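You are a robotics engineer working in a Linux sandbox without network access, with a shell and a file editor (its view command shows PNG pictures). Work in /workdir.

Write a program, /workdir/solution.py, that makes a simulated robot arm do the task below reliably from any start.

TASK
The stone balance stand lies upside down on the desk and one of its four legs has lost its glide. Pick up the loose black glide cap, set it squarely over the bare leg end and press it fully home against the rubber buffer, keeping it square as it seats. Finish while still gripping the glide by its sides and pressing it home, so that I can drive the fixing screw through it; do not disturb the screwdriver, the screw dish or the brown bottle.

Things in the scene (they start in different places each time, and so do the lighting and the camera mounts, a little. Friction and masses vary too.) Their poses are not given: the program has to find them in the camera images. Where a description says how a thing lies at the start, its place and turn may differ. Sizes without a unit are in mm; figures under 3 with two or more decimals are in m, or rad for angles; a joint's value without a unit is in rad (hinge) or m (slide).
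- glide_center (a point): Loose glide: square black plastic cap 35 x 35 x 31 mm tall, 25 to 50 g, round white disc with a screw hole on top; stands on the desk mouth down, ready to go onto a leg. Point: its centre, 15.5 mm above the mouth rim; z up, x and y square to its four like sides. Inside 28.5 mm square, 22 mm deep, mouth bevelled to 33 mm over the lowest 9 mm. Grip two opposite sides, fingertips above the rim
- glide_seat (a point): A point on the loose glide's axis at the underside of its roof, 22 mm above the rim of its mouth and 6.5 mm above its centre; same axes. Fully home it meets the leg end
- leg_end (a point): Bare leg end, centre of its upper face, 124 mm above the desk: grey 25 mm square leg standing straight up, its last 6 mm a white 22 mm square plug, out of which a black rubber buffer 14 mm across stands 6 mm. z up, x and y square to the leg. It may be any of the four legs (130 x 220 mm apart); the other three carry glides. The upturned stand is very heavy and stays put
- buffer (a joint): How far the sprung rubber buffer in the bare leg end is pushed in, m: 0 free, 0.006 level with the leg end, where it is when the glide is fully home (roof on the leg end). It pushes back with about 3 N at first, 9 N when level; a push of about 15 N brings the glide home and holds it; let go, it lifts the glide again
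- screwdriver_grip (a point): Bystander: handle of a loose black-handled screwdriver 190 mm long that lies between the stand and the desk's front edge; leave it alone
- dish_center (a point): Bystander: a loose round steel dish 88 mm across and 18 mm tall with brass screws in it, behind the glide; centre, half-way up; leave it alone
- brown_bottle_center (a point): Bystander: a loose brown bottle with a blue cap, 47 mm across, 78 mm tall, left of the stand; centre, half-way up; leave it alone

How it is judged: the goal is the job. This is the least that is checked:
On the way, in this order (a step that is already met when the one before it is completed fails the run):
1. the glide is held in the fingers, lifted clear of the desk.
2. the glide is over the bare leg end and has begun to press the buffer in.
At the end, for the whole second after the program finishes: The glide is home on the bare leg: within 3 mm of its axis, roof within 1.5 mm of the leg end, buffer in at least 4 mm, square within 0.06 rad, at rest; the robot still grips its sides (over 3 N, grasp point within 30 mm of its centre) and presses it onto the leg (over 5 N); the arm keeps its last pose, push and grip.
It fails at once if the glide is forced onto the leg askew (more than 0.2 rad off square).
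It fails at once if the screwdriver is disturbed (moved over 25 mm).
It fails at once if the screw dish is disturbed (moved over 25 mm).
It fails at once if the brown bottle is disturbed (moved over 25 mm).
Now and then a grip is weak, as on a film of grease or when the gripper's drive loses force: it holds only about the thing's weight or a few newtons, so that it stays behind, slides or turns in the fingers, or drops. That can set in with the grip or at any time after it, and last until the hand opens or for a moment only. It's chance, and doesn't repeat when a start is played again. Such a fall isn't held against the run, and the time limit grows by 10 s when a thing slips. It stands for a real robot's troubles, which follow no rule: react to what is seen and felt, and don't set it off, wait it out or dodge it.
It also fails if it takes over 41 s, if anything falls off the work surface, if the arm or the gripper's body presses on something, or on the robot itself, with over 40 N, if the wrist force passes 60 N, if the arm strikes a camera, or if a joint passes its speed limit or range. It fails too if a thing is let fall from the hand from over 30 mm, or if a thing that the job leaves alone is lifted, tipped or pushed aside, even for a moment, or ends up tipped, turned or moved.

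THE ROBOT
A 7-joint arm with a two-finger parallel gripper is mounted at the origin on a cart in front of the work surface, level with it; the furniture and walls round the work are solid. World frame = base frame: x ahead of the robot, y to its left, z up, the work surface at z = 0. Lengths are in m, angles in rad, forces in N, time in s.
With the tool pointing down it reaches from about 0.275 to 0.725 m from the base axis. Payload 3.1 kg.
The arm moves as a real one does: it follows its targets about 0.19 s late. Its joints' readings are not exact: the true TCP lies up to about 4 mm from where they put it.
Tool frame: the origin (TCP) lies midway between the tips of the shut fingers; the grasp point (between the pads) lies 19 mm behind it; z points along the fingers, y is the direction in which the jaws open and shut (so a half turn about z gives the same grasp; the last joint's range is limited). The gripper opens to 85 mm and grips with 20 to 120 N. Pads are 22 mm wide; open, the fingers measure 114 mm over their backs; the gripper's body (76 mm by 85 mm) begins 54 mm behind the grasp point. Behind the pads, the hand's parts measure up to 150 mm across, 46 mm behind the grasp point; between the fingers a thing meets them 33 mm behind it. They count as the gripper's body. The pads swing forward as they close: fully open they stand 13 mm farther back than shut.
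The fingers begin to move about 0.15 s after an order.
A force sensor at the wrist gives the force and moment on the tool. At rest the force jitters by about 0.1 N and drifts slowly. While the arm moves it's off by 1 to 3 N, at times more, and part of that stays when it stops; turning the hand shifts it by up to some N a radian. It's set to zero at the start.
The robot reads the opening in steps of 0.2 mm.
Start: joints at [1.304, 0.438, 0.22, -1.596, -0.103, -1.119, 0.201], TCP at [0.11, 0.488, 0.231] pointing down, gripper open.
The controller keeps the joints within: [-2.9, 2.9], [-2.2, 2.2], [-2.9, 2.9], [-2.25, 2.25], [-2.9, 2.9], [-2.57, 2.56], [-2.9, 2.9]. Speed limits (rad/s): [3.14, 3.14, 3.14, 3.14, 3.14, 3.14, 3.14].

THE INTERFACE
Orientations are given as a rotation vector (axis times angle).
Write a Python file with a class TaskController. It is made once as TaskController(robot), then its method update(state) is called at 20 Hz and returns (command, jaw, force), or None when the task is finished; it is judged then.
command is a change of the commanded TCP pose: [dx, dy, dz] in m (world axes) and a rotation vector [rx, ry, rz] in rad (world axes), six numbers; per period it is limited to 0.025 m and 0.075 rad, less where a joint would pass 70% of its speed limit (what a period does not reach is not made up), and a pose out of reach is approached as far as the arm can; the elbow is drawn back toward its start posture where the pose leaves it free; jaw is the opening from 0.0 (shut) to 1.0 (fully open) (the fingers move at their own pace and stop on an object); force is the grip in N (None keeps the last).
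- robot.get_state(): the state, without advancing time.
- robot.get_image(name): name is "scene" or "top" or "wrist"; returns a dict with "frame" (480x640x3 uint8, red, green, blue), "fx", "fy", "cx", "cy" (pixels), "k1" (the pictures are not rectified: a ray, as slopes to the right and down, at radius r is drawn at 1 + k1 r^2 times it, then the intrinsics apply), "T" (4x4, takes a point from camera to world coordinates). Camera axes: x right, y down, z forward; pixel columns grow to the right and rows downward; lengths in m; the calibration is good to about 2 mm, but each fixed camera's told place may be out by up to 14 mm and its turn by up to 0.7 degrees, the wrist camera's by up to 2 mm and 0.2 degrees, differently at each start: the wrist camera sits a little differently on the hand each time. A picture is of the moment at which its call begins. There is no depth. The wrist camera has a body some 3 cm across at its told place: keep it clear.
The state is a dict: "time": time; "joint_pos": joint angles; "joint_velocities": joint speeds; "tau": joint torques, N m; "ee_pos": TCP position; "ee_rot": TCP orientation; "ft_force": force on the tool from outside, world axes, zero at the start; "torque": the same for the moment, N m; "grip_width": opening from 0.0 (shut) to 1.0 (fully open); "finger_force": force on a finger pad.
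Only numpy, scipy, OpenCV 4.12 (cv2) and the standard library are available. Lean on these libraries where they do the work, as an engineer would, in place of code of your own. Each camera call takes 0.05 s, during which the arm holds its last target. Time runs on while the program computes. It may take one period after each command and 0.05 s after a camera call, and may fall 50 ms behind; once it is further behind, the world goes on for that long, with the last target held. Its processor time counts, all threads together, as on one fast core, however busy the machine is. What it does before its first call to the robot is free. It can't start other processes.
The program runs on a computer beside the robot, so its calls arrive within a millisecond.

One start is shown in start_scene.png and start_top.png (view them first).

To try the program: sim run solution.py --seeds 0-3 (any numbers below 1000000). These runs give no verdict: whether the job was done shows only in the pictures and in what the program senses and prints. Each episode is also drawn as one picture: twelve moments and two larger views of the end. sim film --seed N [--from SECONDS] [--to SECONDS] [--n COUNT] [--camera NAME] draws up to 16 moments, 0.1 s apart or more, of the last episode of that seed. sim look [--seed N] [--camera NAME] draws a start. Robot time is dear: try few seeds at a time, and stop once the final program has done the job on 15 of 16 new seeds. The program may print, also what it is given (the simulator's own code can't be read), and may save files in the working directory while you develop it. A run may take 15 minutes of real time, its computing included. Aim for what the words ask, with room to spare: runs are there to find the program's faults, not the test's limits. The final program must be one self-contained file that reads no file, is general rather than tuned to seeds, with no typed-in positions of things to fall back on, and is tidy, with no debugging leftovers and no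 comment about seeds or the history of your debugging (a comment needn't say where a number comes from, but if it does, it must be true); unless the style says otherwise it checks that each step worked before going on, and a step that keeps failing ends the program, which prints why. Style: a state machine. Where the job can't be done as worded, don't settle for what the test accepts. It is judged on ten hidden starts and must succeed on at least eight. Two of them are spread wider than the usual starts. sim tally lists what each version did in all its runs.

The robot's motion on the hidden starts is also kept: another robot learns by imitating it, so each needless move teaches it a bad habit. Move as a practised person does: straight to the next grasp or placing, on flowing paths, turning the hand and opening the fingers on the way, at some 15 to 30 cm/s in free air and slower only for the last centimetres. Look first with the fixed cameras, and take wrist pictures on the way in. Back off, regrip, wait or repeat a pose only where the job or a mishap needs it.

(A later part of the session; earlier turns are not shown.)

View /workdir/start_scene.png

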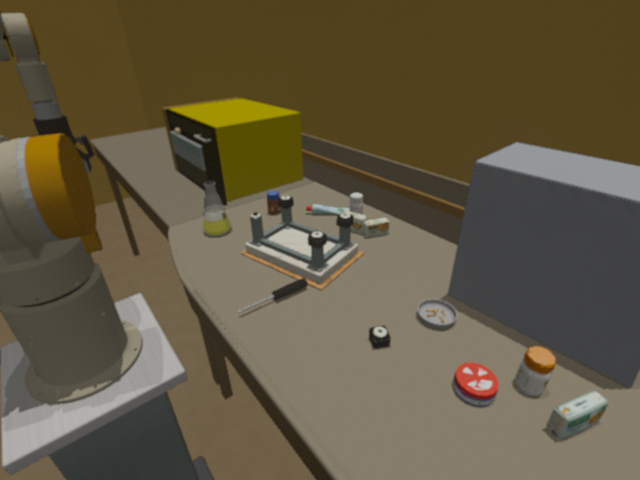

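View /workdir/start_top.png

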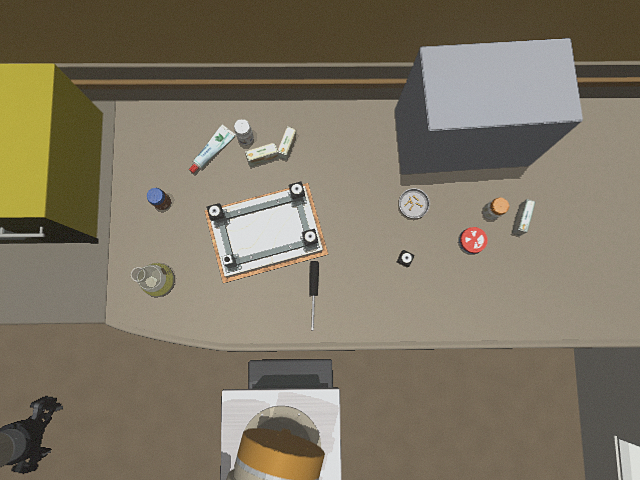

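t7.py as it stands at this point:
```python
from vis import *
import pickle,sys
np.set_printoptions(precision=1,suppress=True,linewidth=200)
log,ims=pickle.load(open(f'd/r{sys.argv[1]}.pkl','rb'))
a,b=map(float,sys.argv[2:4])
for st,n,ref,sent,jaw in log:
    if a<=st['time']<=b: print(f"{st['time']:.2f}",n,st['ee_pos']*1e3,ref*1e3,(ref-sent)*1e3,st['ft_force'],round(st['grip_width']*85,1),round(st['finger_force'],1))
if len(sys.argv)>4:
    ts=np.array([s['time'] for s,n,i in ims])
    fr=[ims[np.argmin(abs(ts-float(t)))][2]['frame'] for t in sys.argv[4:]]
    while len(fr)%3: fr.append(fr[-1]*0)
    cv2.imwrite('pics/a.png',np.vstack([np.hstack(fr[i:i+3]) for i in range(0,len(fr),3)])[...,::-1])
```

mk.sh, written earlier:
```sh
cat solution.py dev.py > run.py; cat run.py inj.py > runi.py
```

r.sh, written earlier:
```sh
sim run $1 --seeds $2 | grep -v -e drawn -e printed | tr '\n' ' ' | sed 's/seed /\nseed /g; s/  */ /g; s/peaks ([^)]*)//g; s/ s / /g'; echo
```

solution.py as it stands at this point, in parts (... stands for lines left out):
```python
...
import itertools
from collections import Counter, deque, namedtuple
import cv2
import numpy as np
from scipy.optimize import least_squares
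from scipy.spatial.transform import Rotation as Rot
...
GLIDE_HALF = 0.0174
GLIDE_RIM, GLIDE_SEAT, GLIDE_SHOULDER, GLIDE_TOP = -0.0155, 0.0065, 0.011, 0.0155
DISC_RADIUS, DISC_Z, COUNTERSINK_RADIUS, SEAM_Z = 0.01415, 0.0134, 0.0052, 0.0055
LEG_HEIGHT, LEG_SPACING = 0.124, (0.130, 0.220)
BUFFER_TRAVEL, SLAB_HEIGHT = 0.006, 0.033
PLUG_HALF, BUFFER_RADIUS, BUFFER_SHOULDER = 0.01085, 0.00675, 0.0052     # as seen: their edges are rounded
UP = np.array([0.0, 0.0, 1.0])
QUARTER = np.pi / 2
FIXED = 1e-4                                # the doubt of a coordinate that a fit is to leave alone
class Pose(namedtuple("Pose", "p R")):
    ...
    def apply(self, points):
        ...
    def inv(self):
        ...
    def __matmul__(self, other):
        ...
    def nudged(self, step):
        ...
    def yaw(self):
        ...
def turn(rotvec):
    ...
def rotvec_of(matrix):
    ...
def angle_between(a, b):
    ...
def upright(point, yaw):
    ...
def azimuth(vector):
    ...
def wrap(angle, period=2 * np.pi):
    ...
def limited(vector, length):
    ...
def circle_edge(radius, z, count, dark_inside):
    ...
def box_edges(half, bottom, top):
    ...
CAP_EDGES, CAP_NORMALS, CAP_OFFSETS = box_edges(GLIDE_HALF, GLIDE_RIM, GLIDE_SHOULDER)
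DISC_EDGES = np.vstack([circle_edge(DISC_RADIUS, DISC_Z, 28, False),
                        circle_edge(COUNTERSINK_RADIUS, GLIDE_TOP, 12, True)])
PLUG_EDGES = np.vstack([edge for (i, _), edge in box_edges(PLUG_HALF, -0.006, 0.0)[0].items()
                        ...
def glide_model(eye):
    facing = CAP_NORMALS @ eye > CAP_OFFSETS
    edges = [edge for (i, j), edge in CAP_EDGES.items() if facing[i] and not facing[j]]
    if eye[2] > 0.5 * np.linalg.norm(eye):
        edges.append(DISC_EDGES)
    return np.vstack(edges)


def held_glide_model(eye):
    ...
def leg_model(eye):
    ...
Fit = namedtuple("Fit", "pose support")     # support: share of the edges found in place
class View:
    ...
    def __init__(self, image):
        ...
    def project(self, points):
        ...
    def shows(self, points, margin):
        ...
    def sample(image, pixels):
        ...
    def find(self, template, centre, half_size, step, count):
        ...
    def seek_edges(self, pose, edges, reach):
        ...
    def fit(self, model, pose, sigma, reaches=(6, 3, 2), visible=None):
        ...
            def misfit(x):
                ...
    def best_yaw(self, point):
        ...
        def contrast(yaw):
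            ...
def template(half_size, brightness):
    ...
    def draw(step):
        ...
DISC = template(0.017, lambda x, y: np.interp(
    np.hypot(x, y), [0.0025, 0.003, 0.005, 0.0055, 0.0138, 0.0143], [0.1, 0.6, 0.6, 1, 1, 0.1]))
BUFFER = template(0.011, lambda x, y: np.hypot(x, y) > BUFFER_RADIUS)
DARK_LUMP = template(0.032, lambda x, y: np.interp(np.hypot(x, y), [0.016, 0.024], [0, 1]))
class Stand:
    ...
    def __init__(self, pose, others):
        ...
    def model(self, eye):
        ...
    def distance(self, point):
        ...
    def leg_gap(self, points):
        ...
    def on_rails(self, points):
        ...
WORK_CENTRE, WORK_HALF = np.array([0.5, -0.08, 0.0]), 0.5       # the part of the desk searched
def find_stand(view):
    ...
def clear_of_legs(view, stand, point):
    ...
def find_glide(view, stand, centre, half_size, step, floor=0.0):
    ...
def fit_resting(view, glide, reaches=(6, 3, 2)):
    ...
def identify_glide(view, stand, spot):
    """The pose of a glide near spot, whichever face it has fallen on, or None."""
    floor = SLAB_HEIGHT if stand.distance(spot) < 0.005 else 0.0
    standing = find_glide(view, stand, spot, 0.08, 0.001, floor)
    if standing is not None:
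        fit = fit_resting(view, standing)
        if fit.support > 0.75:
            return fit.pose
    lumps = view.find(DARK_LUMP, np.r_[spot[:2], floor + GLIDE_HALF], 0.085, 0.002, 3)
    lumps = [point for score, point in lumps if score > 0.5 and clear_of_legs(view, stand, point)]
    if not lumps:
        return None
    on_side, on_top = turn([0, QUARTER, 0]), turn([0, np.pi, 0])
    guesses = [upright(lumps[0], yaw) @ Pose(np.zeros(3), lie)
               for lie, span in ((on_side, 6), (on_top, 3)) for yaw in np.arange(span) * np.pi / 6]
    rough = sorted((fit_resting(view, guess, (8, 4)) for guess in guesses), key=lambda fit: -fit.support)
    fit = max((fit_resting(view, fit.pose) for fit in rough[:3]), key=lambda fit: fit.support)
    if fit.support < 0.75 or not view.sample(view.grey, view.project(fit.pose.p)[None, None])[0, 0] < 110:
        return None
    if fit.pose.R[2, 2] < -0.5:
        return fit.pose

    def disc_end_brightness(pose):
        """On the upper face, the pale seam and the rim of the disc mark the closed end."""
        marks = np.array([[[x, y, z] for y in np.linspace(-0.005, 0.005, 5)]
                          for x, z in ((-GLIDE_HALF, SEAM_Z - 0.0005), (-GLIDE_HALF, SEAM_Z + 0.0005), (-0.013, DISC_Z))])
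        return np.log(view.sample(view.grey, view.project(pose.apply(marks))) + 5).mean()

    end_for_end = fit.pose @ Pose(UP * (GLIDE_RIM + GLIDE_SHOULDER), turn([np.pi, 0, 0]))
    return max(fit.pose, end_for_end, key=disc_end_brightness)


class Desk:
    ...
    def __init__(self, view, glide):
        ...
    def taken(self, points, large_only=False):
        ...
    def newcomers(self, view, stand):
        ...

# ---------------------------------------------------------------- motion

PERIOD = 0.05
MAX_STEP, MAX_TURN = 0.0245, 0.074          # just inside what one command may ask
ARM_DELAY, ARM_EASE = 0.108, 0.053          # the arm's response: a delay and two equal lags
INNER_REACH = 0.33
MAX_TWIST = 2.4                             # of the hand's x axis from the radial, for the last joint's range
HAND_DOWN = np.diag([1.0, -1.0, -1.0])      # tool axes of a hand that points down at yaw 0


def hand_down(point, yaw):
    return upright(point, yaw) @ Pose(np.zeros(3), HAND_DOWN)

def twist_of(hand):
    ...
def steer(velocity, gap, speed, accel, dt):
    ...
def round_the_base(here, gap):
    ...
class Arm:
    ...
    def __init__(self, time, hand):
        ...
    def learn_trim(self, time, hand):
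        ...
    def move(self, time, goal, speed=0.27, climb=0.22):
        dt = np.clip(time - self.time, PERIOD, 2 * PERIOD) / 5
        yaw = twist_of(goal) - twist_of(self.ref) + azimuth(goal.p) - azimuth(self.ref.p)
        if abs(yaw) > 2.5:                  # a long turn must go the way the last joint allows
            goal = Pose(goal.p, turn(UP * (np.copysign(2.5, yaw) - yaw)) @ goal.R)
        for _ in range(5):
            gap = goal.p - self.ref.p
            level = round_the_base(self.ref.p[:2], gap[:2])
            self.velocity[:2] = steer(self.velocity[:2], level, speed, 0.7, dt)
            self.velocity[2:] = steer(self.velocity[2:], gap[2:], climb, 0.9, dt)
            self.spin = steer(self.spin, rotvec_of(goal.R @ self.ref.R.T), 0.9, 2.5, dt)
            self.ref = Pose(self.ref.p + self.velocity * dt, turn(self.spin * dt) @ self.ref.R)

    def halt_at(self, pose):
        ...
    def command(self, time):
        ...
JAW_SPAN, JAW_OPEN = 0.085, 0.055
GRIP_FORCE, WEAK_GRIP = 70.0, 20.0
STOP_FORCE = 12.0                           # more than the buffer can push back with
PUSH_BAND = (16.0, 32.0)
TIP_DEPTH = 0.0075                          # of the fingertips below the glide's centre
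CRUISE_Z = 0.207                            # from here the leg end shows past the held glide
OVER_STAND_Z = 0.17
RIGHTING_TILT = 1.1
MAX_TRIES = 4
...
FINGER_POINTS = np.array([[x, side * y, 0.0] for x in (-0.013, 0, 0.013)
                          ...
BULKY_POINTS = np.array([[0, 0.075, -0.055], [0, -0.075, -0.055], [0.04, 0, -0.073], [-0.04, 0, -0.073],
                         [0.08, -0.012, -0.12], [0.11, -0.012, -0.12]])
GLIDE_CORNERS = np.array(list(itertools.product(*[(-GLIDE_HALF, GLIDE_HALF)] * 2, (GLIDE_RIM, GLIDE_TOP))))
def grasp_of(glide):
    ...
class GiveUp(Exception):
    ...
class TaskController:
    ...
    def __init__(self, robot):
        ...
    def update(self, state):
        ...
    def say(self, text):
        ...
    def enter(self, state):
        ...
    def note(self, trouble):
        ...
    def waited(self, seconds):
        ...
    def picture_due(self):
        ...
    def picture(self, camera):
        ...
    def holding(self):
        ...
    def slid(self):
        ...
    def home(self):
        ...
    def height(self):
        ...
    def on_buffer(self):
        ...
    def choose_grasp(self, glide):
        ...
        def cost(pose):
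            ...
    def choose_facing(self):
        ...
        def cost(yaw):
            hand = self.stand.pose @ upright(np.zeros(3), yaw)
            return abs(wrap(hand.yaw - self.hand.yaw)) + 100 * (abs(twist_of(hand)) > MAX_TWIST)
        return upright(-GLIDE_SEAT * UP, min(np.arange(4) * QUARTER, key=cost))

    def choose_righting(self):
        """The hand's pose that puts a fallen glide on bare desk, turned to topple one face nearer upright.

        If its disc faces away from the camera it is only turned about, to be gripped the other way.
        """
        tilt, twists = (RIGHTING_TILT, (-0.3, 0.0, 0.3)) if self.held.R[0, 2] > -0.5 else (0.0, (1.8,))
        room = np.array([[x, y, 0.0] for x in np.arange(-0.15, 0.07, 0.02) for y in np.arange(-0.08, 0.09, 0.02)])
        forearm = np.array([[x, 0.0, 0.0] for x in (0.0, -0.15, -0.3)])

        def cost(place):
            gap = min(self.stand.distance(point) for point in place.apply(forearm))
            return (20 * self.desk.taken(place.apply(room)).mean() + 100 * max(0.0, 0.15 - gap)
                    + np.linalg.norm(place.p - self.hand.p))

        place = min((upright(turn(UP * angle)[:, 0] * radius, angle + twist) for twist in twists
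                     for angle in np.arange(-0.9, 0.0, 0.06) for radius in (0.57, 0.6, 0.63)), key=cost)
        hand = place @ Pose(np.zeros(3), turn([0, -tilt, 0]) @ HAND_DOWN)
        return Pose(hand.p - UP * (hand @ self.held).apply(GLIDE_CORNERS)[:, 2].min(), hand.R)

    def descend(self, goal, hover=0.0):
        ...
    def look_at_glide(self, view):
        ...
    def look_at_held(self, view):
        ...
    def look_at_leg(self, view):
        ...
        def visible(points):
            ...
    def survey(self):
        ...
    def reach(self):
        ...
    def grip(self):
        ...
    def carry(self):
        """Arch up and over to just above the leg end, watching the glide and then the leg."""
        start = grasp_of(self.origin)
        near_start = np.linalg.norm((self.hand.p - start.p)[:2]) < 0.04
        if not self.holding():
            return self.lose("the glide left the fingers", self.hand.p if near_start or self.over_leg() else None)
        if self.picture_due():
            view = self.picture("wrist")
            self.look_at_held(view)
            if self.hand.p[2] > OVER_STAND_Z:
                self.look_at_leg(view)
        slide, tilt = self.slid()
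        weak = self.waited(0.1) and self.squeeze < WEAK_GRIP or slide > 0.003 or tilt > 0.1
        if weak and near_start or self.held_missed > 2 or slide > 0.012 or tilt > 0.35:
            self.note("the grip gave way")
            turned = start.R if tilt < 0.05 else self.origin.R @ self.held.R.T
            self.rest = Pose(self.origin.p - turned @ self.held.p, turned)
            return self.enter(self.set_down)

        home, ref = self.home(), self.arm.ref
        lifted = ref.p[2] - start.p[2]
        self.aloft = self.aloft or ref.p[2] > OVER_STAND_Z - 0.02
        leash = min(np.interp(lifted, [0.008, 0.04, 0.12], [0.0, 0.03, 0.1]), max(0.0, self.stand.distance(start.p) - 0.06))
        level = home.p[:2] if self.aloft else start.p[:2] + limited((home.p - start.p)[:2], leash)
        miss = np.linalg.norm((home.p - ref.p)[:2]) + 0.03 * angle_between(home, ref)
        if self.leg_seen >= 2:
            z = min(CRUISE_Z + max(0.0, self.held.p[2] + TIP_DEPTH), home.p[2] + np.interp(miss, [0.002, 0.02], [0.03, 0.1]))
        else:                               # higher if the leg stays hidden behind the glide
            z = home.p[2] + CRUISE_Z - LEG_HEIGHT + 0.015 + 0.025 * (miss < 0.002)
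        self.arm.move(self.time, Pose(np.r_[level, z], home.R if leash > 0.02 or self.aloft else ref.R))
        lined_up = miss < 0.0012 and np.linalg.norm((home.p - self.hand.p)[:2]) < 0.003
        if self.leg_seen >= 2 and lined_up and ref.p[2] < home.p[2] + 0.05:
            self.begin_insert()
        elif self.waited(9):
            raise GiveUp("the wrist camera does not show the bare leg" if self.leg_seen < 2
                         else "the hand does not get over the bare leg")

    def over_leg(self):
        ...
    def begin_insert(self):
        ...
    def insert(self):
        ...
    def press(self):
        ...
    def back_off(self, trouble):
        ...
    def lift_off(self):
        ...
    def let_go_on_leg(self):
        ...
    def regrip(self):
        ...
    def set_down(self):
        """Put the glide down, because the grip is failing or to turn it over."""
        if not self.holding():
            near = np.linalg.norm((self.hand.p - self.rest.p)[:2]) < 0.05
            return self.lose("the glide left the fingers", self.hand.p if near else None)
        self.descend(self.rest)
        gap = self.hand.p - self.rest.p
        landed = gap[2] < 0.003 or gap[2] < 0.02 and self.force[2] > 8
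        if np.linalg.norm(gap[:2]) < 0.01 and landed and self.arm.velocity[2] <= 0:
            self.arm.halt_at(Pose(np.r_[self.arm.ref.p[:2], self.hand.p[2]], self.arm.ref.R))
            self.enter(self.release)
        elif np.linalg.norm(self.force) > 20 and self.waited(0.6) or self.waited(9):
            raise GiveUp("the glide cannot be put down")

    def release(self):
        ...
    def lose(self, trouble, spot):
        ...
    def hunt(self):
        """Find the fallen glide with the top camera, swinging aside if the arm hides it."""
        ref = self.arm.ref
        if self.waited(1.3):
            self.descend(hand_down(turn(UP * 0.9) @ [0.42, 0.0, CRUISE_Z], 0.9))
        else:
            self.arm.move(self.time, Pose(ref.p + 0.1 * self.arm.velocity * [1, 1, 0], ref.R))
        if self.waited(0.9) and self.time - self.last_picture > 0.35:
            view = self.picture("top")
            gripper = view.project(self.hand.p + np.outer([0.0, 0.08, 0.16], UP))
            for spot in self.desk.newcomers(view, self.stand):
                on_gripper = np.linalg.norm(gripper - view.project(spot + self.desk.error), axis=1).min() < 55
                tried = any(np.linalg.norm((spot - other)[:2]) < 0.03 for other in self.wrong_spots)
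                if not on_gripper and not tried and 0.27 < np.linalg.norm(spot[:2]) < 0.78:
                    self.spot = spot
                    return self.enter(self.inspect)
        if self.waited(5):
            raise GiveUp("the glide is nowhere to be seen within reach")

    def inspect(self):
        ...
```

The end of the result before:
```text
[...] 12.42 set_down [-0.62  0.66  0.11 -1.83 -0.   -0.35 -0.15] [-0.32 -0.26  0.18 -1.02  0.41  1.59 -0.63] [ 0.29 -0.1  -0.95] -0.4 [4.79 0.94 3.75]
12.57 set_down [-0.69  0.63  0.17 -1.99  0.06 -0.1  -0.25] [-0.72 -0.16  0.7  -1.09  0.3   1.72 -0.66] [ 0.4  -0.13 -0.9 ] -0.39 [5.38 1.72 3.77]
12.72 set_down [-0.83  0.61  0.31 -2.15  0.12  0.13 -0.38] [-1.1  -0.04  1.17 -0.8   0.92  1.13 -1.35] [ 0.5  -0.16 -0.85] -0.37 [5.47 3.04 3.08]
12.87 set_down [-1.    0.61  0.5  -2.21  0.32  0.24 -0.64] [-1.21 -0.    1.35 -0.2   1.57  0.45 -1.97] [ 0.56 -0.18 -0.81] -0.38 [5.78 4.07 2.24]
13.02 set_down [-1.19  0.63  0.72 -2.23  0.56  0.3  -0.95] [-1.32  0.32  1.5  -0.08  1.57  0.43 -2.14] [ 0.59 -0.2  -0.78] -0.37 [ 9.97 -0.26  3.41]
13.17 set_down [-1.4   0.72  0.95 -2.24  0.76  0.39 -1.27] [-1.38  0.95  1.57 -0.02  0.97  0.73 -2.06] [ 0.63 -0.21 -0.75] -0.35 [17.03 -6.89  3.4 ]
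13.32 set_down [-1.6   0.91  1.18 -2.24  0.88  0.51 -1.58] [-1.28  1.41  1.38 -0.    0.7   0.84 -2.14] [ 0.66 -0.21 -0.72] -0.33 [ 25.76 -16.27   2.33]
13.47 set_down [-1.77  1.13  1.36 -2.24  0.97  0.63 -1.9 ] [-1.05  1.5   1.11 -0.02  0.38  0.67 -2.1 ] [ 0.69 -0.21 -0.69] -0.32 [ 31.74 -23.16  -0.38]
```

```bash
cd /workdir; python3 - <<'E'
s=open('solution.py').read()
def rep(a,b):
    global s
    assert a in s,a
    s=s.replace(a,b)
rep("(RIGHTING_TILT, (-0.3, 0.0, 0.3))","(RIGHTING_TILT, (1.0, 1.2))")
rep("for radius in (0.57, 0.6, 0.63))","for radius in (0.52, 0.56, 0.6))")
rep('''        If its disc faces away''','''        The hand leans to the side, as leaning toward the base would fold the elbow past its range.
        If the disc faces away''')
rep('''        self.descend(self.rest)
        gap = self.hand.p - self.rest.p
        landed = gap[2] < 0.003 or gap[2] < 0.02 and self.force[2] > 8
''','''        gap = self.hand.p - self.rest.p
        self.descend(self.rest, hover=np.interp(angle_between(self.hand, self.rest), [0.05, 0.3], [0.004, 0.05]))
        landed = gap[2] < 0.006 or gap[2] < 0.02 and self.force[2] > 8
''')
rep("self.arm.halt_at(Pose(np.r_[self.arm.ref.p[:2], self.hand.p[2]], self.arm.ref.R))\n            self.enter(self.release)","self.arm.halt_at(Pose(np.r_[self.arm.ref.p[:2], self.hand.p[2] - 0.001], self.arm.ref.R))\n            self.enter(self.release)")
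open('solution.py','w').write(s)
s=open('dev.py').read()
s=s.replace("            n='%06d'","            Q=np.array([a['joint_pos'] for a,*_ in s.log]);print('q',Q.min(0).round(1),Q.max(0).round(1))\n            n='%06d'")
open('dev.py','w').write(s)
E
sh mk.sh;  sh r.sh runi.py 3,4,8
```

```text

seed 3: ran (23.55 s, 0.5 of it while the program computed) : {'wrist_N': 12.0, 'joint_speed': 0.44} 0.05 reach 4.60 grip 5.00 carry INJECT [ 0.5441 -0.2015 0.1736] 6.65 the glide left the fingers 6.65 hunt 7.65 inspect 9.81 the glide is not where it seemed 9.81 hunt 10.78 inspect 12.80 the glide is not where it seemed 12.80 hunt 15.15 inspect 17.20 the glide is not where it seemed 17.20 hunt 22.25 stopped: the glide is nowhere to be seen within reach maxF {'reach': 4, 'grip': 1, 'carry': 17, 'hunt': 3, 'inspect': 3} held [ 0.8854 -0.137 -8.9833] q [-0.7 0.1 -0.3 -2.2 -0.2 -1.2 -0.6] [ 1.3 1.1 0.2 -1.1 0.3 -0.4 0.5] log 342867 
seed 4: ran (33.06 s, 0.06 of it while the program computed) : {'wrist_N': 31.08, 'joint_speed': 0.51} 0.05 reach 4.65 grip 5.05 carry INJECT [ 0.5828 -0.1799 0.2018] 7.00 the glide left the fingers 7.00 hunt 7.95 inspect 9.35 reach 10.36 grip 10.71 set_down 13.76 release 14.11 inspect 14.71 reach 18.96 grip 19.31 set_down 23.31 release 23.66 inspect 25.31 reach 26.31 grip 26.71 carry 28.76 insert 30.26 press 31.76 home: push 28.5 N, grip 75 N, 0.006 rad off square, -0.3 mm from the height seen maxF {'reach': 3, 'grip': 2, 'carry': 19, 'hunt': 3, 'inspect': 3, 'set_down': 19, 'release': 2, 'insert': 13, 'press': 31, 'done': 28} held [-0.6461 -0.0741 -6.8604] q [-1.3 0.2 -1. -2.2 -2.6 -1.4 -1.4] [ 1.3 1.2 0.5 -0.9 0.1 1.4 2.5] log 339093 
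seed 8: ran (41.4 s, 0.15 of it while the program computed) : {'wrist_N': 23.77, 'joint_speed': 0.62} 0.05 reach 4.65 grip 5.05 carry INJECT [0.547 0.0075 0.2074] 7.70 the glide left the fingers 7.70 inspect 8.80 the glide is not where it seemed 8.80 hunt 10.70 inspect 13.00 the glide is not where it seemed 13.00 hunt 13.95 inspect 15.75 reach 17.78 grip 18.13 set_down 21.68 release 22.03 inspect 22.63 reach 26.85 grip 27.20 set_down 31.60 release 31.95 inspect 33.60 reach 34.80 grip 35.20 carry 37.85 insert 39.20 press 40.10 home: push 22.0 N, grip 73 N, 0.008 rad off square, -0.2 mm from the height seen maxF {'reach': 4, 'grip': 2, 'carry': 19, 'inspect': 4, 'hunt': 2, 'set_down': 23, 'release': 2, 'insert': 9, 'press': 24, 'done': 23} held [ 0.2195 -0.9068 -9.0817] q [-1.8 0.2 -0.3 -2.2 -0.4 -1.2 -1.7] [ 1.3 1.4 1.4 -1.2 0.2 0.1 1.4] log 314720 3 run
```

```bash
cd /workdir; python3 - <<'E'
import pickle,numpy as np
from solution import *
np.set_printoptions(precision=2,suppress=True,linewidth=200)
for n,a,b in ((339093,14,25.5),(314720,27,34)):
  log,ims=pickle.load(open(f'd/r{n}.pkl','rb'))
  for st,n,ref,sent,jaw in log[::7]:
    if a<st['time']<b: R=turn(st['ee_rot']);print(f"{st['time']:.2f}",n,st['joint_pos'],st['ee_pos'],R[:,2],round(azimuth(R[:,0]),2),(st['ee_pos']-ref)*1e3,st['ft_force'])
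E
python3 t7.py 342867 0 0 8.9 9.7 10.7 12.5 15.1 17; sim film --seed 8 --from 8 --to 34 --n 16
```

View /workdir/pics/a.png

```text
14.16 inspect [-0.59  0.89  0.43 -1.52 -0.45 -0.83 -1.38] [ 0.55 -0.24  0.02] [ 0. -0. -1.] 1.38 [ 0.91  0.93 -2.05] [0.54 0.02 0.04]
14.51 inspect [-0.59  0.87  0.42 -1.51 -0.42 -0.86 -1.4 ] [ 0.55 -0.24  0.03] [-0.01  0.01 -1.  ] 1.38 [ -1.77   2.28 -36.09] [ 0.25 -1.57  0.76]
14.96 reach [-0.58  0.8   0.42 -1.48 -0.36 -0.94 -1.44] [ 0.55 -0.25  0.08] [-0.  0. -1.] 1.37 [  0.79   0.94 -28.26] [-0.54  0.42 -0.34]
15.41 reach [-0.55  0.75  0.36 -1.43 -0.29 -1.01 -1.25] [ 0.55 -0.25  0.12] [ 0. -0. -1.] 1.13 [ 0.92 -0.09  1.12] [ 0.49 -0.7   0.29]
15.86 reach [-0.49  0.77  0.27 -1.38 -0.22 -1.02 -0.91] [ 0.54 -0.25  0.11] [-0. -0. -1.] 0.73 [-1.06  0.53  8.1 ] [ 0.33 -0.85  0.23]
16.36 reach [-0.43  0.81  0.17 -1.34 -0.15 -1.   -0.51] [ 0.55 -0.25  0.1 ] [ 0. -0. -1.] 0.28 [-0.1   0.46  4.93] [-0.13  0.82 -0.58]
16.81 reach [-0.39  0.85  0.1  -1.31 -0.09 -0.98 -0.15] [ 0.55 -0.25  0.09] [-0. -0. -1.] -0.12 [0.02 0.39 6.12] [-0.29  0.81  0.84]
17.26 reach [-0.35  0.89  0.04 -1.28 -0.04 -0.97  0.22] [ 0.55 -0.25  0.08] [-0. -0. -1.] -0.53 [-0.12  0.68  6.47] [0.59 0.03 0.22]
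17.76 reach [-0.32  0.93 -0.02 -1.26  0.02 -0.96  0.63] [ 0.55 -0.25  0.07] [-0. -0. -1.] -0.98 [ 0.73 -0.09  7.03] [1.95 0.55 0.44]
18.21 reach [-0.3   0.96 -0.07 -1.24  0.07 -0.94  1.  ] [ 0.55 -0.25  0.06] [-0.  0. -1.] -1.38 [ 0.26  0.2  10.23] [ 0.47 -0.21 -0.48]
18.66 reach [-0.29  1.01 -0.08 -1.24  0.09 -0.89  1.29] [ 0.55 -0.25  0.03] [ 0. -0. -1.] -1.68 [ 2.5  -1.38 17.33] [0.55 0.97 0.29]
19.01 grip [-0.3   1.04 -0.06 -1.26  0.07 -0.85  1.38] [ 0.54 -0.24  0.01] [-0.  0. -1.] -1.76 [-1.03  1.46 -1.29] [ 1.11  0.71 -0.19]
19.36 set_down [-0.32  1.03 -0.02 -1.28  0.03 -0.84  1.42] [ 0.54 -0.25  0.  ] [-0.01  0.   -1.  ] -1.77 [-3.92 -0.93 -8.08] [ 0.57  0.79 -0.17]
19.71 set_down [-0.34  0.97  0.01 -1.29 -0.01 -0.87  1.44] [ 0.55 -0.25  0.03] [ 0. -0. -1.] -1.77 [ -1.03  -1.38 -44.56] [ 0.1   0.37 -1.95]
20.06 set_down [-0.34  0.85  0.03 -1.34 -0.04 -0.92  1.41] [ 0.55 -0.25  0.09] [ 0.03 -0.02 -1.  ] -1.71 [ -1.03  -2.04 -17.3 ] [1.79 0.31 0.76]
20.41 set_down [-0.34  0.72  0.03 -1.57 -0.07 -0.66  1.22] [ 0.55 -0.25  0.11] [ 0.17 -0.08 -0.98] -1.49 [-0.92 -1.25  3.53] [ 1.75  0.69 -0.03]
20.76 set_down [-0.37  0.65  0.06 -1.81 -0.09 -0.32  0.96] [ 0.55 -0.24  0.11] [ 0.34 -0.11 -0.93] -1.24 [1.24 2.93 6.32] [ 0.59  0.02 -0.81]
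21.11 set_down [-0.55  0.61  0.2  -2.04 -0.14  0.01  0.66] [ 0.55 -0.24  0.1 ] [ 0.5  -0.09 -0.86] -1.01 [ 0.14 -0.27  6.07] [-0.15  0.79 -0.23]
21.46 set_down [-0.78  0.63  0.35 -2.22 -0.33  0.32  0.46] [ 0.55 -0.25  0.09] [ 0.63 -0.04 -0.77] -0.78 [ 1.41 -6.6  10.99] [-0.24  0.41 -0.71]
21.81 set_down [-0.73  0.81  0.09 -2.24 -0.78  0.7   0.49] [ 0.55 -0.25  0.08] [ 0.73  0.06 -0.68] -0.54 [ 1.83 -1.1   6.89] [-1.22  0.48 -0.53]
22.16 set_down [-0.88  0.94  0.06 -2.18 -1.11  0.89  0.32] [ 0.55 -0.24  0.07] [ 0.78  0.21 -0.59] -0.24 [-0.23  3.79  0.84] [ 0.62  0.84 -1.02]
22.51 set_down [-1.03  1.04  0.06 -2.04 -1.45  0.97  0.21] [ 0.55 -0.25  0.07] [ 0.78  0.35 -0.51] 0.13 [-2.33 -2.18 -0.28] [ 0.14  0.31 -1.02]
22.86 set_down [-1.13  1.11  0.14 -1.93 -1.67  0.98  0.17] [ 0.55 -0.24  0.06] [ 0.77  0.45 -0.46] 0.44 [-0.53  0.15 20.86] [-0.9  -0.18 -0.38]
23.21 set_down [-1.2   1.19  0.21 -1.87 -1.77  0.93  0.15] [ 0.55 -0.24  0.03] [ 0.75  0.48 -0.45] 0.55 [-0.48  1.8   6.35] [ 0.05  1.33 -1.2 ]
23.56 release [-1.23  1.21  0.25 -1.86 -1.81  0.89  0.15] [ 0.55 -0.24  0.02] [ 0.75  0.49 -0.45] 0.58 [ 0.12  1.05 -1.37] [-0.01  0.42 -0.56]
23.96 inspect [-1.26  1.2   0.29 -1.88 -1.84  0.86  0.17] [ 0.55 -0.24  0.02] [ 0.74  0.49 -0.45] 0.56 [  0.23   3.01 -37.59] [ 0.22 -0.43 -2.26]
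24.31 inspect [-1.27  1.02  0.3  -1.95 -1.89  0.85  0.29] [ 0.54 -0.25  0.09] [ 0.73  0.48 -0.49] 0.58 [  4.66   1.13 -37.26] [0.5  0.5  0.07]
24.66 inspect [-1.12  0.79  0.2  -1.95 -2.05  0.76  0.63] [ 0.54 -0.25  0.13] [ 0.6   0.39 -0.7 ] 0.58 [-2.34  4.14 -2.71] [-0.53  1.83 -0.14]
25.01 inspect [-0.82  0.73 -0.04 -1.76 -2.34  0.73  1.07] [ 0.54 -0.25  0.13] [ 0.4   0.24 -0.89] 0.59 [-0.42 -0.91  5.88] [-0.89 -1.49 -0.52]
25.41 reach [-0.47  0.85 -0.36 -1.49 -2.55  0.85  1.45] [ 0.54 -0.25  0.11] [ 0.16  0.07 -0.98] 0.59 [ 5.34  2.9  22.42] [ 0.29  2.04 -0.63]
27.10 grip [-0.35  1.04 -0.06 -1.27  0.07 -0.85  1.4 ] [ 0.53 -0.27  0.01] [-0.01 -0.   -1.  ] -1.83 [-4.75 -2.19 -7.06] [1.04 0.4  0.18]
27.45 set_down [-0.37  1.01 -0.02 -1.29  0.02 -0.85  1.43] [ 0.53 -0.27  0.01] [ 0. -0. -1.] -1.83 [ -0.7   -1.32 -29.37] [ 0.57  2.07 -1.17]
27.80 set_down [-0.39  0.91  0.01 -1.29 -0.01 -0.93  1.44] [ 0.53 -0.28  0.07] [ 0.01 -0.01 -1.  ] -1.81 [  2.08   1.67 -34.34] [ 2.06  2.66 -0.29]
28.15 set_down [-0.4   0.76  0.03 -1.45 -0.04 -0.81  1.28] [ 0.53 -0.28  0.11] [ 0.11 -0.05 -0.99] -1.64 [-0.53  0.16 -1.43] [-0.32  1.1  -0.03]
28.50 set_down [-0.45  0.67  0.07 -1.69 -0.04 -0.5   1.01] [ 0.53 -0.28  0.11] [ 0.26 -0.09 -0.96] -1.39 [-0.47  0.17  4.64] [ 0.57  2.04 -1.14]
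28.85 set_down [-0.62  0.6   0.22 -1.92 -0.03 -0.2   0.67] [ 0.53 -0.28  0.1 ] [ 0.42 -0.08 -0.9 ] -1.15 [0.17 0.08 5.93] [ 0.47  1.55 -0.05]
29.20 set_down [-0.95  0.58  0.53 -2.14 -0.09  0.05  0.34] [ 0.53 -0.28  0.1 ] [ 0.56 -0.03 -0.83] -0.92 [-0.78 -1.64  6.61] [-1.54  3.45 -0.82]
29.55 set_down [-1.31  0.65  0.88 -2.24  0.04  0.12 -0.19] [ 0.53 -0.28  0.09] [ 0.67  0.05 -0.74] -0.68 [ 0.74 -3.25  7.3 ] [ 0.32  1.21 -1.33]
29.90 set_down [-1.59  0.83  1.12 -2.24  0.07  0.04 -0.66] [ 0.53 -0.28  0.07] [ 0.73  0.18 -0.66] -0.43 [-3.56  1.24  3.2 ] [-0.64  0.61 -0.9 ]
30.25 set_down [-1.75  1.03  1.24 -2.15 -0.12 -0.17 -0.91] [ 0.53 -0.28  0.07] [ 0.75  0.33 -0.57] -0.11 [-0.7   1.66  0.51] [-0.21  0.43 -1.97]
30.60 set_down [-1.83  1.22  1.33 -1.99 -0.22 -0.48 -1.17] [ 0.53 -0.28  0.07] [ 0.73  0.47 -0.5 ] 0.28 [ 0.08 -0.9   0.87] [-0.24  0.09 -1.38]
30.95 set_down [-1.83  1.31  1.35 -1.85 -0.23 -0.67 -1.39] [ 0.53 -0.28  0.06] [ 0.7   0.54 -0.47] 0.6 [-0.39 -5.84 20.67] [-0.31  1.31 -0.04]
31.30 set_down [-1.78  1.35  1.28 -1.75 -0.19 -0.74 -1.53] [ 0.53 -0.28  0.03] [ 0.68  0.58 -0.46] 0.7 [-0.26 -0.82  8.23] [ 0.19 -0.14 -1.21]
31.65 release [-1.73  1.36  1.23 -1.7  -0.11 -0.76 -1.62] [ 0.54 -0.27  0.02] [ 0.67  0.6  -0.44] 0.71 [ 3.3   7.89 -0.02] [ 0.46  0.87 -1.35]
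32.05 inspect [-1.7   1.32  1.17 -1.67 -0.03 -0.77 -1.69] [ 0.53 -0.28  0.02] [ 0.67  0.59 -0.45] 0.72 [ 0.98  0.87 -4.17] [ 0.14  0.12 -0.9 ]
32.40 inspect [-1.69  1.25  1.15 -1.67  0.06 -0.78 -1.72] [ 0.53 -0.28  0.05] [ 0.67  0.58 -0.45] 0.72 [  7.14   0.45 -47.29] [ 0.69 -0.26 -0.24]
32.75 inspect [-1.63  0.97  1.11 -1.73  0.17 -0.79 -1.65] [ 0.52 -0.28  0.11] [ 0.61  0.54 -0.57] 0.73 [ -0.82   0.37 -20.32] [-0.67 -2.12  0.63]
33.10 inspect [-1.39  0.72  0.93 -1.74  0.12 -0.77 -1.45] [ 0.52 -0.28  0.13] [ 0.46  0.41 -0.79] 0.73 [-1.89  7.1   2.46] [-0.21  1.3  -0.3 ]
33.45 inspect [-1.06  0.64  0.7  -1.67 -0.1  -0.82 -1.15] [ 0.52 -0.28  0.13] [ 0.27  0.22 -0.94] 0.73 [ 0.58  2.28 10.4 ] [-0.59  0.67 -0.7 ]
33.90 reach [-0.78  0.7   0.51 -1.59 -0.33 -0.88 -0.9 ] [ 0.52 -0.28  0.1 ] [ 0.09  0.04 -1.  ] 0.73 [ 5.55  3.23 45.74] [0.57 1.45 0.5 ]
0.00 reach [109.3 486.7 227.4] [109.3 486.7 227.4] [0. 0. 0.] [0. 0. 0.] 84.9 0.0
picture: /workdir/pics/part_1_8.png
```

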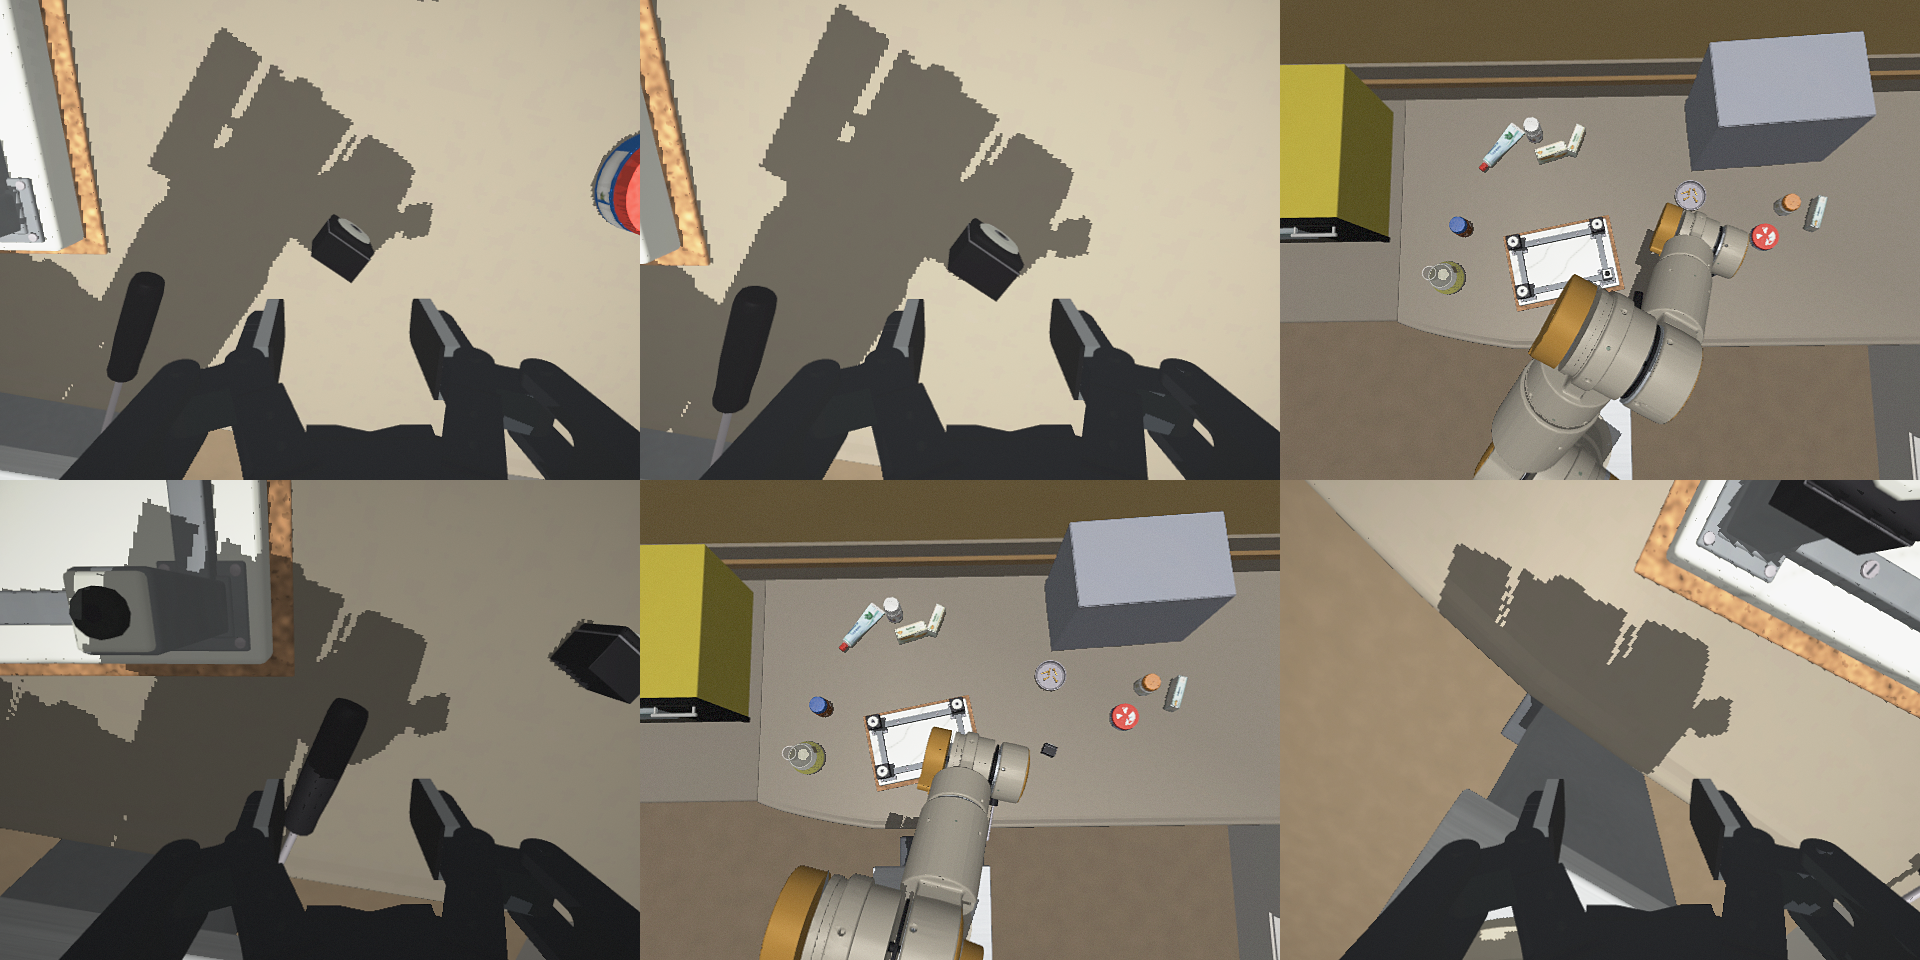

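```bash
cd /workdir; cat > t15.py <<'E'
from solution import *
import pickle,time,solution
np.set_printoptions(precision=3,suppress=True,linewidth=200)
log,ims=pickle.load(open('d/r342867.pkl','rb'))
s=find_stand(View(ims[0][2]));o=[]
for st,k,i in ims:
    if k=='wrist' and 8<st['time']<10:
        v=View(i);spot=np.array([.46,-.33,.03])
        print(st['time'],find_glide(v,s,spot,.08,.001),v.find(DARK_LUMP,np.r_[spot[:2],GLIDE_HALF],.085,.002,3))
        g=identify_glide(v,s,spot);print('  ->',g and (g.p,g.R[:,2],fit_resting(v,g).support))
        lump=v.find(DARK_LUMP,np.r_[spot[:2],GLIDE_HALF],.085,.002,3)[0][1]
        F=[fit_resting(v,upright(lump,y)@Pose(np.zeros(3),turn([0,QUARTER,0])),(8,4)) for y in np.arange(12)*np.pi/6]
        print([round(float(f.support),2) for f in F])
        f=max(F,key=lambda f:f.support);im=cv2.resize(v.rgb,None,fx=4,fy=4)
        for p in v.project(f.pose.apply(glide_model(f.pose.inv().apply(v.pose.p))[:,:3])): cv2.circle(im,(p*4+1.5).round().astype(int).tolist(),2,(255,0,0),-1)
        o.append(cv2.getRectSubPix(im,(450,450),tuple(v.project(lump)*4)))
cv2.imwrite('pics/a.png',np.hstack(o)[...,::-1])
E
python3 t15.py
```

View /workdir/pics/a.png

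```text
9.15 None [(np.float32(0.7332872), array([ 0.455, -0.331,  0.017])), (np.float32(0.43148875), array([ 0.511, -0.345,  0.017])), (np.float32(0.120696396), array([ 0.511, -0.283,  0.017]))]
  -> None
[0.55, 0.19, 0.29, 0.14, 0.1, 0.76, 0.62, 0.24, 0.33, 0.12, 0.12, 0.76]
9.3417 None [(np.float32(0.72675425), array([ 0.455, -0.331,  0.017])), (np.float32(0.43952867), array([ 0.511, -0.345,  0.017])), (np.float32(0.20039679), array([ 0.407, -0.281,  0.017]))]
  -> None
[0.5, 0.24, 0.24, 0.12, 0.17, 0.74, 0.62, 0.21, 0.29, 0.14, 0.12, 0.76]
9.5417 None [(np.float32(0.72512406), array([ 0.455, -0.331,  0.017])), (np.float32(0.44889784), array([ 0.511, -0.347,  0.017])), (np.float32(0.23588572), array([ 0.407, -0.283,  0.017]))]
  -> None
[0.33, 0.21, 0.24, 0.1, 0.17, 0.79, 0.69, 0.21, 0.31, 0.14, 0.21, 0.74]
9.7583 None [(np.float32(0.7214728), array([ 0.453, -0.331,  0.017])), (np.float32(0.45068997), array([ 0.511, -0.347,  0.017])), (np.float32(0.28384137), array([ 0.407, -0.285,  0.017]))]
  -> None
[0.29, 0.24, 0.26, 0.1, 0.12, 0.74, 0.64, 0.29, 0.26, 0.12, 0.21, 0.52]
```

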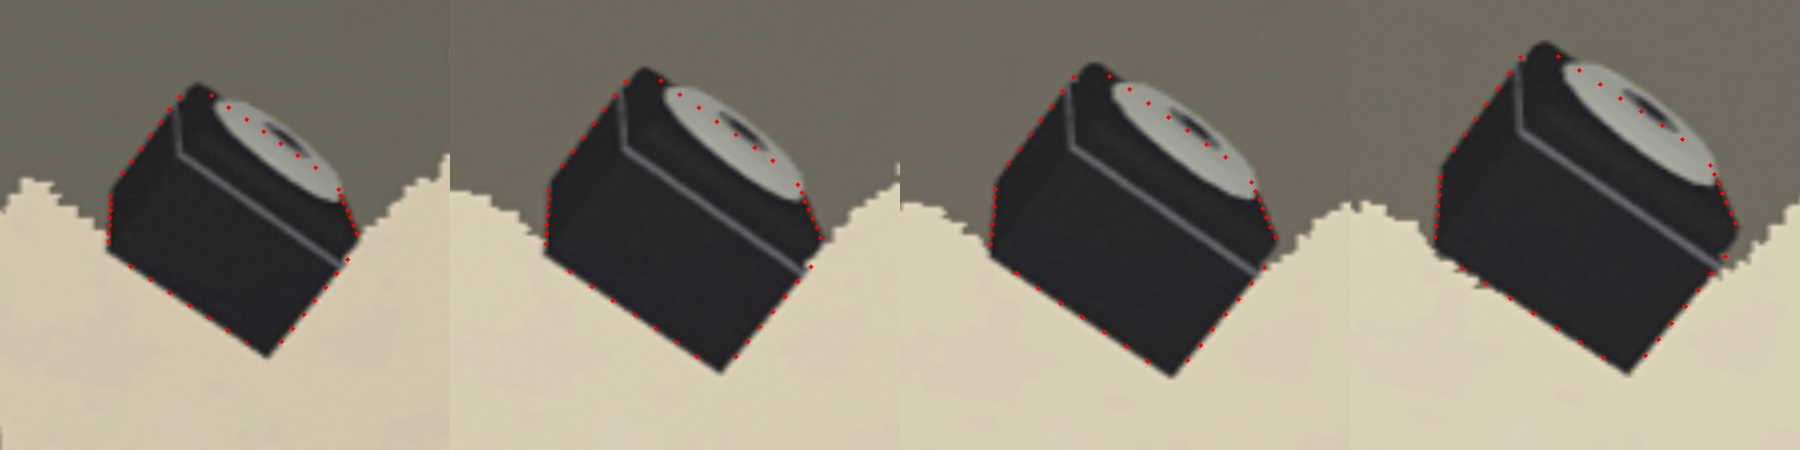

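```bash
cd /workdir; python3 - <<'E'
s=open('solution.py').read()
def rep(a,b):
    global s
    assert a in s,a
    s=s.replace(a,b)
rep('''    edges = [edge for (i, j), edge in CAP_EDGES.items() if facing[i] and not facing[j]]
    if eye[2] > 0.5 * np.linalg.norm(eye):
        edges.append(DISC_EDGES)
    return np.vstack(edges)
''','''    edges = np.vstack([edge for (i, j), edge in CAP_EDGES.items() if facing[i] and not facing[j]])
    if eye[2] > 0.5 * np.linalg.norm(eye):
        return np.vstack([edges, DISC_EDGES])
    behind_disc = facing[2] & (edges[:, 2] > GLIDE_SHOULDER - 1e-6) & (edges[:, :2] @ eye[:2] < 0)
    return edges[~behind_disc]
''')
rep("if fit.support < 0.75 or not view.sample(view.grey, view.project(fit.pose.p)[None, None])[0, 0] < 110:","if fit.support < 0.66:")
rep('''            gripper = view.project(self.hand.p + np.outer([0.0, 0.08, 0.16], UP))
''','''            wrist, shoulder = self.hand.p + 0.38 * UP, 0.37 * UP
            joints = [self.hand.p, wrist, (wrist + shoulder) / 2 + 0.25 * UP, shoulder]
            arm = view.project(np.vstack([np.linspace(a, b, 8) for a, b in itertools.pairwise(joints)]))
''')
rep("on_gripper = np.linalg.norm(gripper - view.project(spot + self.desk.error), axis=1).min() < 55","on_arm = np.linalg.norm(arm - view.project(spot + self.desk.error), axis=1).min() < 65")
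rep("not on_gripper","not on_arm")
rep("MAX_TWIST = 2.4 ","MAX_TWIST = 2.7 ")
rep("(RIGHTING_TILT, (1.0, 1.2))","(RIGHTING_TILT, (1.2, 1.4))")
rep("self.ref.R.T), 0.9, 2.5, dt)","self.ref.R.T), 1.1, 3.0, dt)")
rep('''        self.descend(self.rest, hover=''','''        goal = self.rest
        if abs(wrap(goal.yaw - self.arm.ref.yaw)) > 0.5:                # turn first, then lean
            goal = hand_down(goal.p, goal.yaw)
        self.descend(goal, hover=''')
rep("self.hand.p if near_start or self.over_leg() else None","self.hand.p if near_start or self.leg_seen and self.over_leg() else None")
open('solution.py','w').write(s)
s=open('inj.py').read()
s=s.replace("INJ={","INJ={316025:.2,320268:.3,318691:.8,312581:.97,328547:.25,")
open('inj.py','w').write(s)
E
python3 t15.py | grep -e '->'; sh mk.sh;  sh r.sh runi.py 2,3,5,6,9,11
```

```text
  -> (array([ 0.46 , -0.332,  0.018]), array([ 0.914, -0.405, -0.   ]), np.float64(0.9666666666666667))
  -> (array([ 0.46 , -0.331,  0.018]), array([ 0.913, -0.407, -0.   ]), np.float64(0.9666666666666667))
  -> (array([ 0.46 , -0.331,  0.018]), array([ 0.911, -0.412,  0.   ]), np.float64(0.9666666666666667))
  -> (array([ 0.46 , -0.331,  0.019]), array([ 0.918, -0.397, -0.   ]), np.float64(0.9333333333333333))

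seed 2: ran (37.36 s, 0.26 of it while the program computed) : {'wrist_N': 23.13, 'joint_speed': 0.49} 0.05 reach 4.78 grip 5.18 carry INJECT [ 0.5417 -0.1893 0.1904] 6.93 the glide left the fingers 6.93 hunt 9.23 inspect 12.06 the glide is not where it seemed 12.06 hunt 13.06 inspect 15.96 reach 19.11 grip 19.46 set_down 24.31 release 24.66 inspect 26.16 reach 27.11 grip 27.51 carry 27.76 the grip gave way 27.76 set_down 28.76 release 29.11 reach 29.16 grip 29.56 carry 29.81 the grip gave way 29.81 set_down 30.76 release 31.11 reach 31.21 grip 31.61 carry 34.31 insert 35.66 press 36.06 home: push 22.6 N, grip 73 N, 0.005 rad off square, -0.0 mm from the height seen maxF {'reach': 3, 'grip': 1, 'carry': 14, 'hunt': 7, 'inspect': 4, 'set_down': 3, 'release': 1, 'insert': 9, 'press': 23, 'done': 23} held [-0.2884 0.1608 -5.4885] q [-1.7 0. -0.4 -2.2 -0.3 -1.2 -2.1] [ 1.5 1.2 1. -1.2 0.6 -0.4 1.3] log 328547 
seed 3: ran (29.42 s, 0.12 of it while the program computed) : {'wrist_N': 29.72, 'joint_speed': 0.45} 0.05 reach 4.60 grip 5.00 carry INJECT [ 0.5441 -0.2019 0.1731] 6.65 the glide left the fingers 6.65 hunt 7.65 inspect 9.60 reach 12.31 grip 12.66 set_down 16.81 release 17.16 inspect 18.66 reach 19.66 grip 20.06 carry 20.31 the grip gave way 20.31 set_down 20.56 the glide left the fingers 20.56 inspect 21.06 reach 22.06 grip 22.46 carry 24.91 insert 26.21 press 28.06 home: push 23.5 N, grip 73 N, 0.009 rad off square, +0.2 mm from the height seen maxF {'reach': 4, 'grip': 1, 'carry': 14, 'hunt': 3, 'inspect': 3, 'set_down': 3, 'release': 1, 'insert': 9, 'press': 30, 'done': 24} held [ 1.5231 -0.1554 -7.7586] q [-1.9 0.3 -0.3 -1.9 -0.4 -1.2 -1.9] [ 1.3 1.3 1. -1.1 0.4 -0.6 1. ] log 342867 
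seed 5: ran (13.22 s, 0.17 of it while the program computed) : {'wrist_N': 11.32, 'joint_speed': 0.31} 0.05 reach 4.94 grip 5.34 carry INJECT [ 0.5412 -0.3262 0.1407] 6.84 the glide left the fingers 6.84 hunt 11.84 stopped: the glide is nowhere to be seen within reach maxF {'reach': 4, 'grip': 1, 'carry': 12, 'hunt': 3} held [ 1.1793 0.2863 -9.0617] q [-0.6 0.2 -0.2 -2. -0.3 -1.2 -0.9] [ 1.3 1.1 0.4 -1.1 0.1 -0.9 0.5] log 316025 
seed 6: ran (29.31 s, 0.26 of it while the program computed) : {'wrist_N': 36.69, 'joint_speed': 0.56} 0.05 reach 4.67 grip 5.07 carry 5.32 the grip gave way 5.32 set_down 5.57 the glide left the fingers 5.57 inspect 6.07 reach 7.07 grip 7.47 carry 7.72 the grip gave way 7.72 set_down 8.02 the glide left the fingers 8.02 inspect 8.57 reach 9.57 grip 9.97 carry INJECT [ 0.596 -0.1786 0.1731] 11.62 the glide left the fingers 11.62 hunt 13.92 inspect 16.17 reach 17.30 grip 17.65 set_down 20.20 release 20.55 inspect 22.05 reach 23.20 grip 23.60 carry 25.50 insert 26.90 press 27.90 home: push 17.9 N, grip 72 N, 0.003 rad off square, +0.4 mm from the height seen maxF {'reach': 3, 'grip': 1, 'carry': 15, 'set_down': 25, 'inspect': 3, 'hunt': 4, 'release': 1, 'insert': 9, 'press': 38, 'done': 18} held [ 2.4567 0.4314 -8.8678] q [-1.4 0.3 -0.1 -1.9 -0.4 -1.2 -2.3] [ 1.3 1.2 0.7 -1.1 0.6 -0.6 0.2] log 320268 
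seed 9: ran (22.38 s, 0.13 of it while the program computed) : {'wrist_N': 42.96, 'joint_speed': 0.29} 0.05 reach 5.03 grip 5.42 carry 5.67 the grip gave way 5.67 set_down 6.62 release 6.97 reach 7.03 grip 7.42 carry INJECT [0.5285 0.0073 0.2088] 10.18 the glide left the fingers 10.18 inspect 11.28 the glide is not where it seemed 11.28 hunt 12.23 inspect 13.83 reach 14.68 the hand met something on the way to the glide 14.68 inspect 16.03 the glide is not where it seemed 16.03 hunt 21.08 stopped: the glide is nowhere to be seen within reach maxF {'reach': 10, 'grip': 1, 'carry': 14, 'set_down': 3, 'release': 1, 'inspect': 68, 'hunt': 4} held [ 0.166 0.6251 -7.0103] q [-0.6 0.2 -0.2 -2. -0.4 -1.3 -0.9] [ 1.3 1.2 0.4 -0.8 0.1 -0.9 0.5] log 318691 
seed 11: ran (18.07 s, 0.47 of it while the program computed) : {'wrist_N': 20.78, 'joint_speed': 0.28} 0.05 reach 4.95 grip 5.35 carry INJECT [ 0.4392 -0.1319 0.2051] 7.80 the glide left the fingers 7.80 inspect 8.91 the glide is not where it seemed 8.91 hunt 9.89 inspect 11.72 the glide is not where it seemed 11.72 hunt 16.77 stopped: the glide is nowhere to be seen within reach maxF {'reach': 4, 'grip': 1, 'carry': 24, 'inspect': 3, 'hunt': 3} held [ 1.2995 0.3639 -8.5647] q [-0.6 0.2 -0.3 -2. -0.1 -1.1 -0.6] [ 1.3 0.9 0.4 -1.6 0.1 -0.6 0.7] log 312581 6 run
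```

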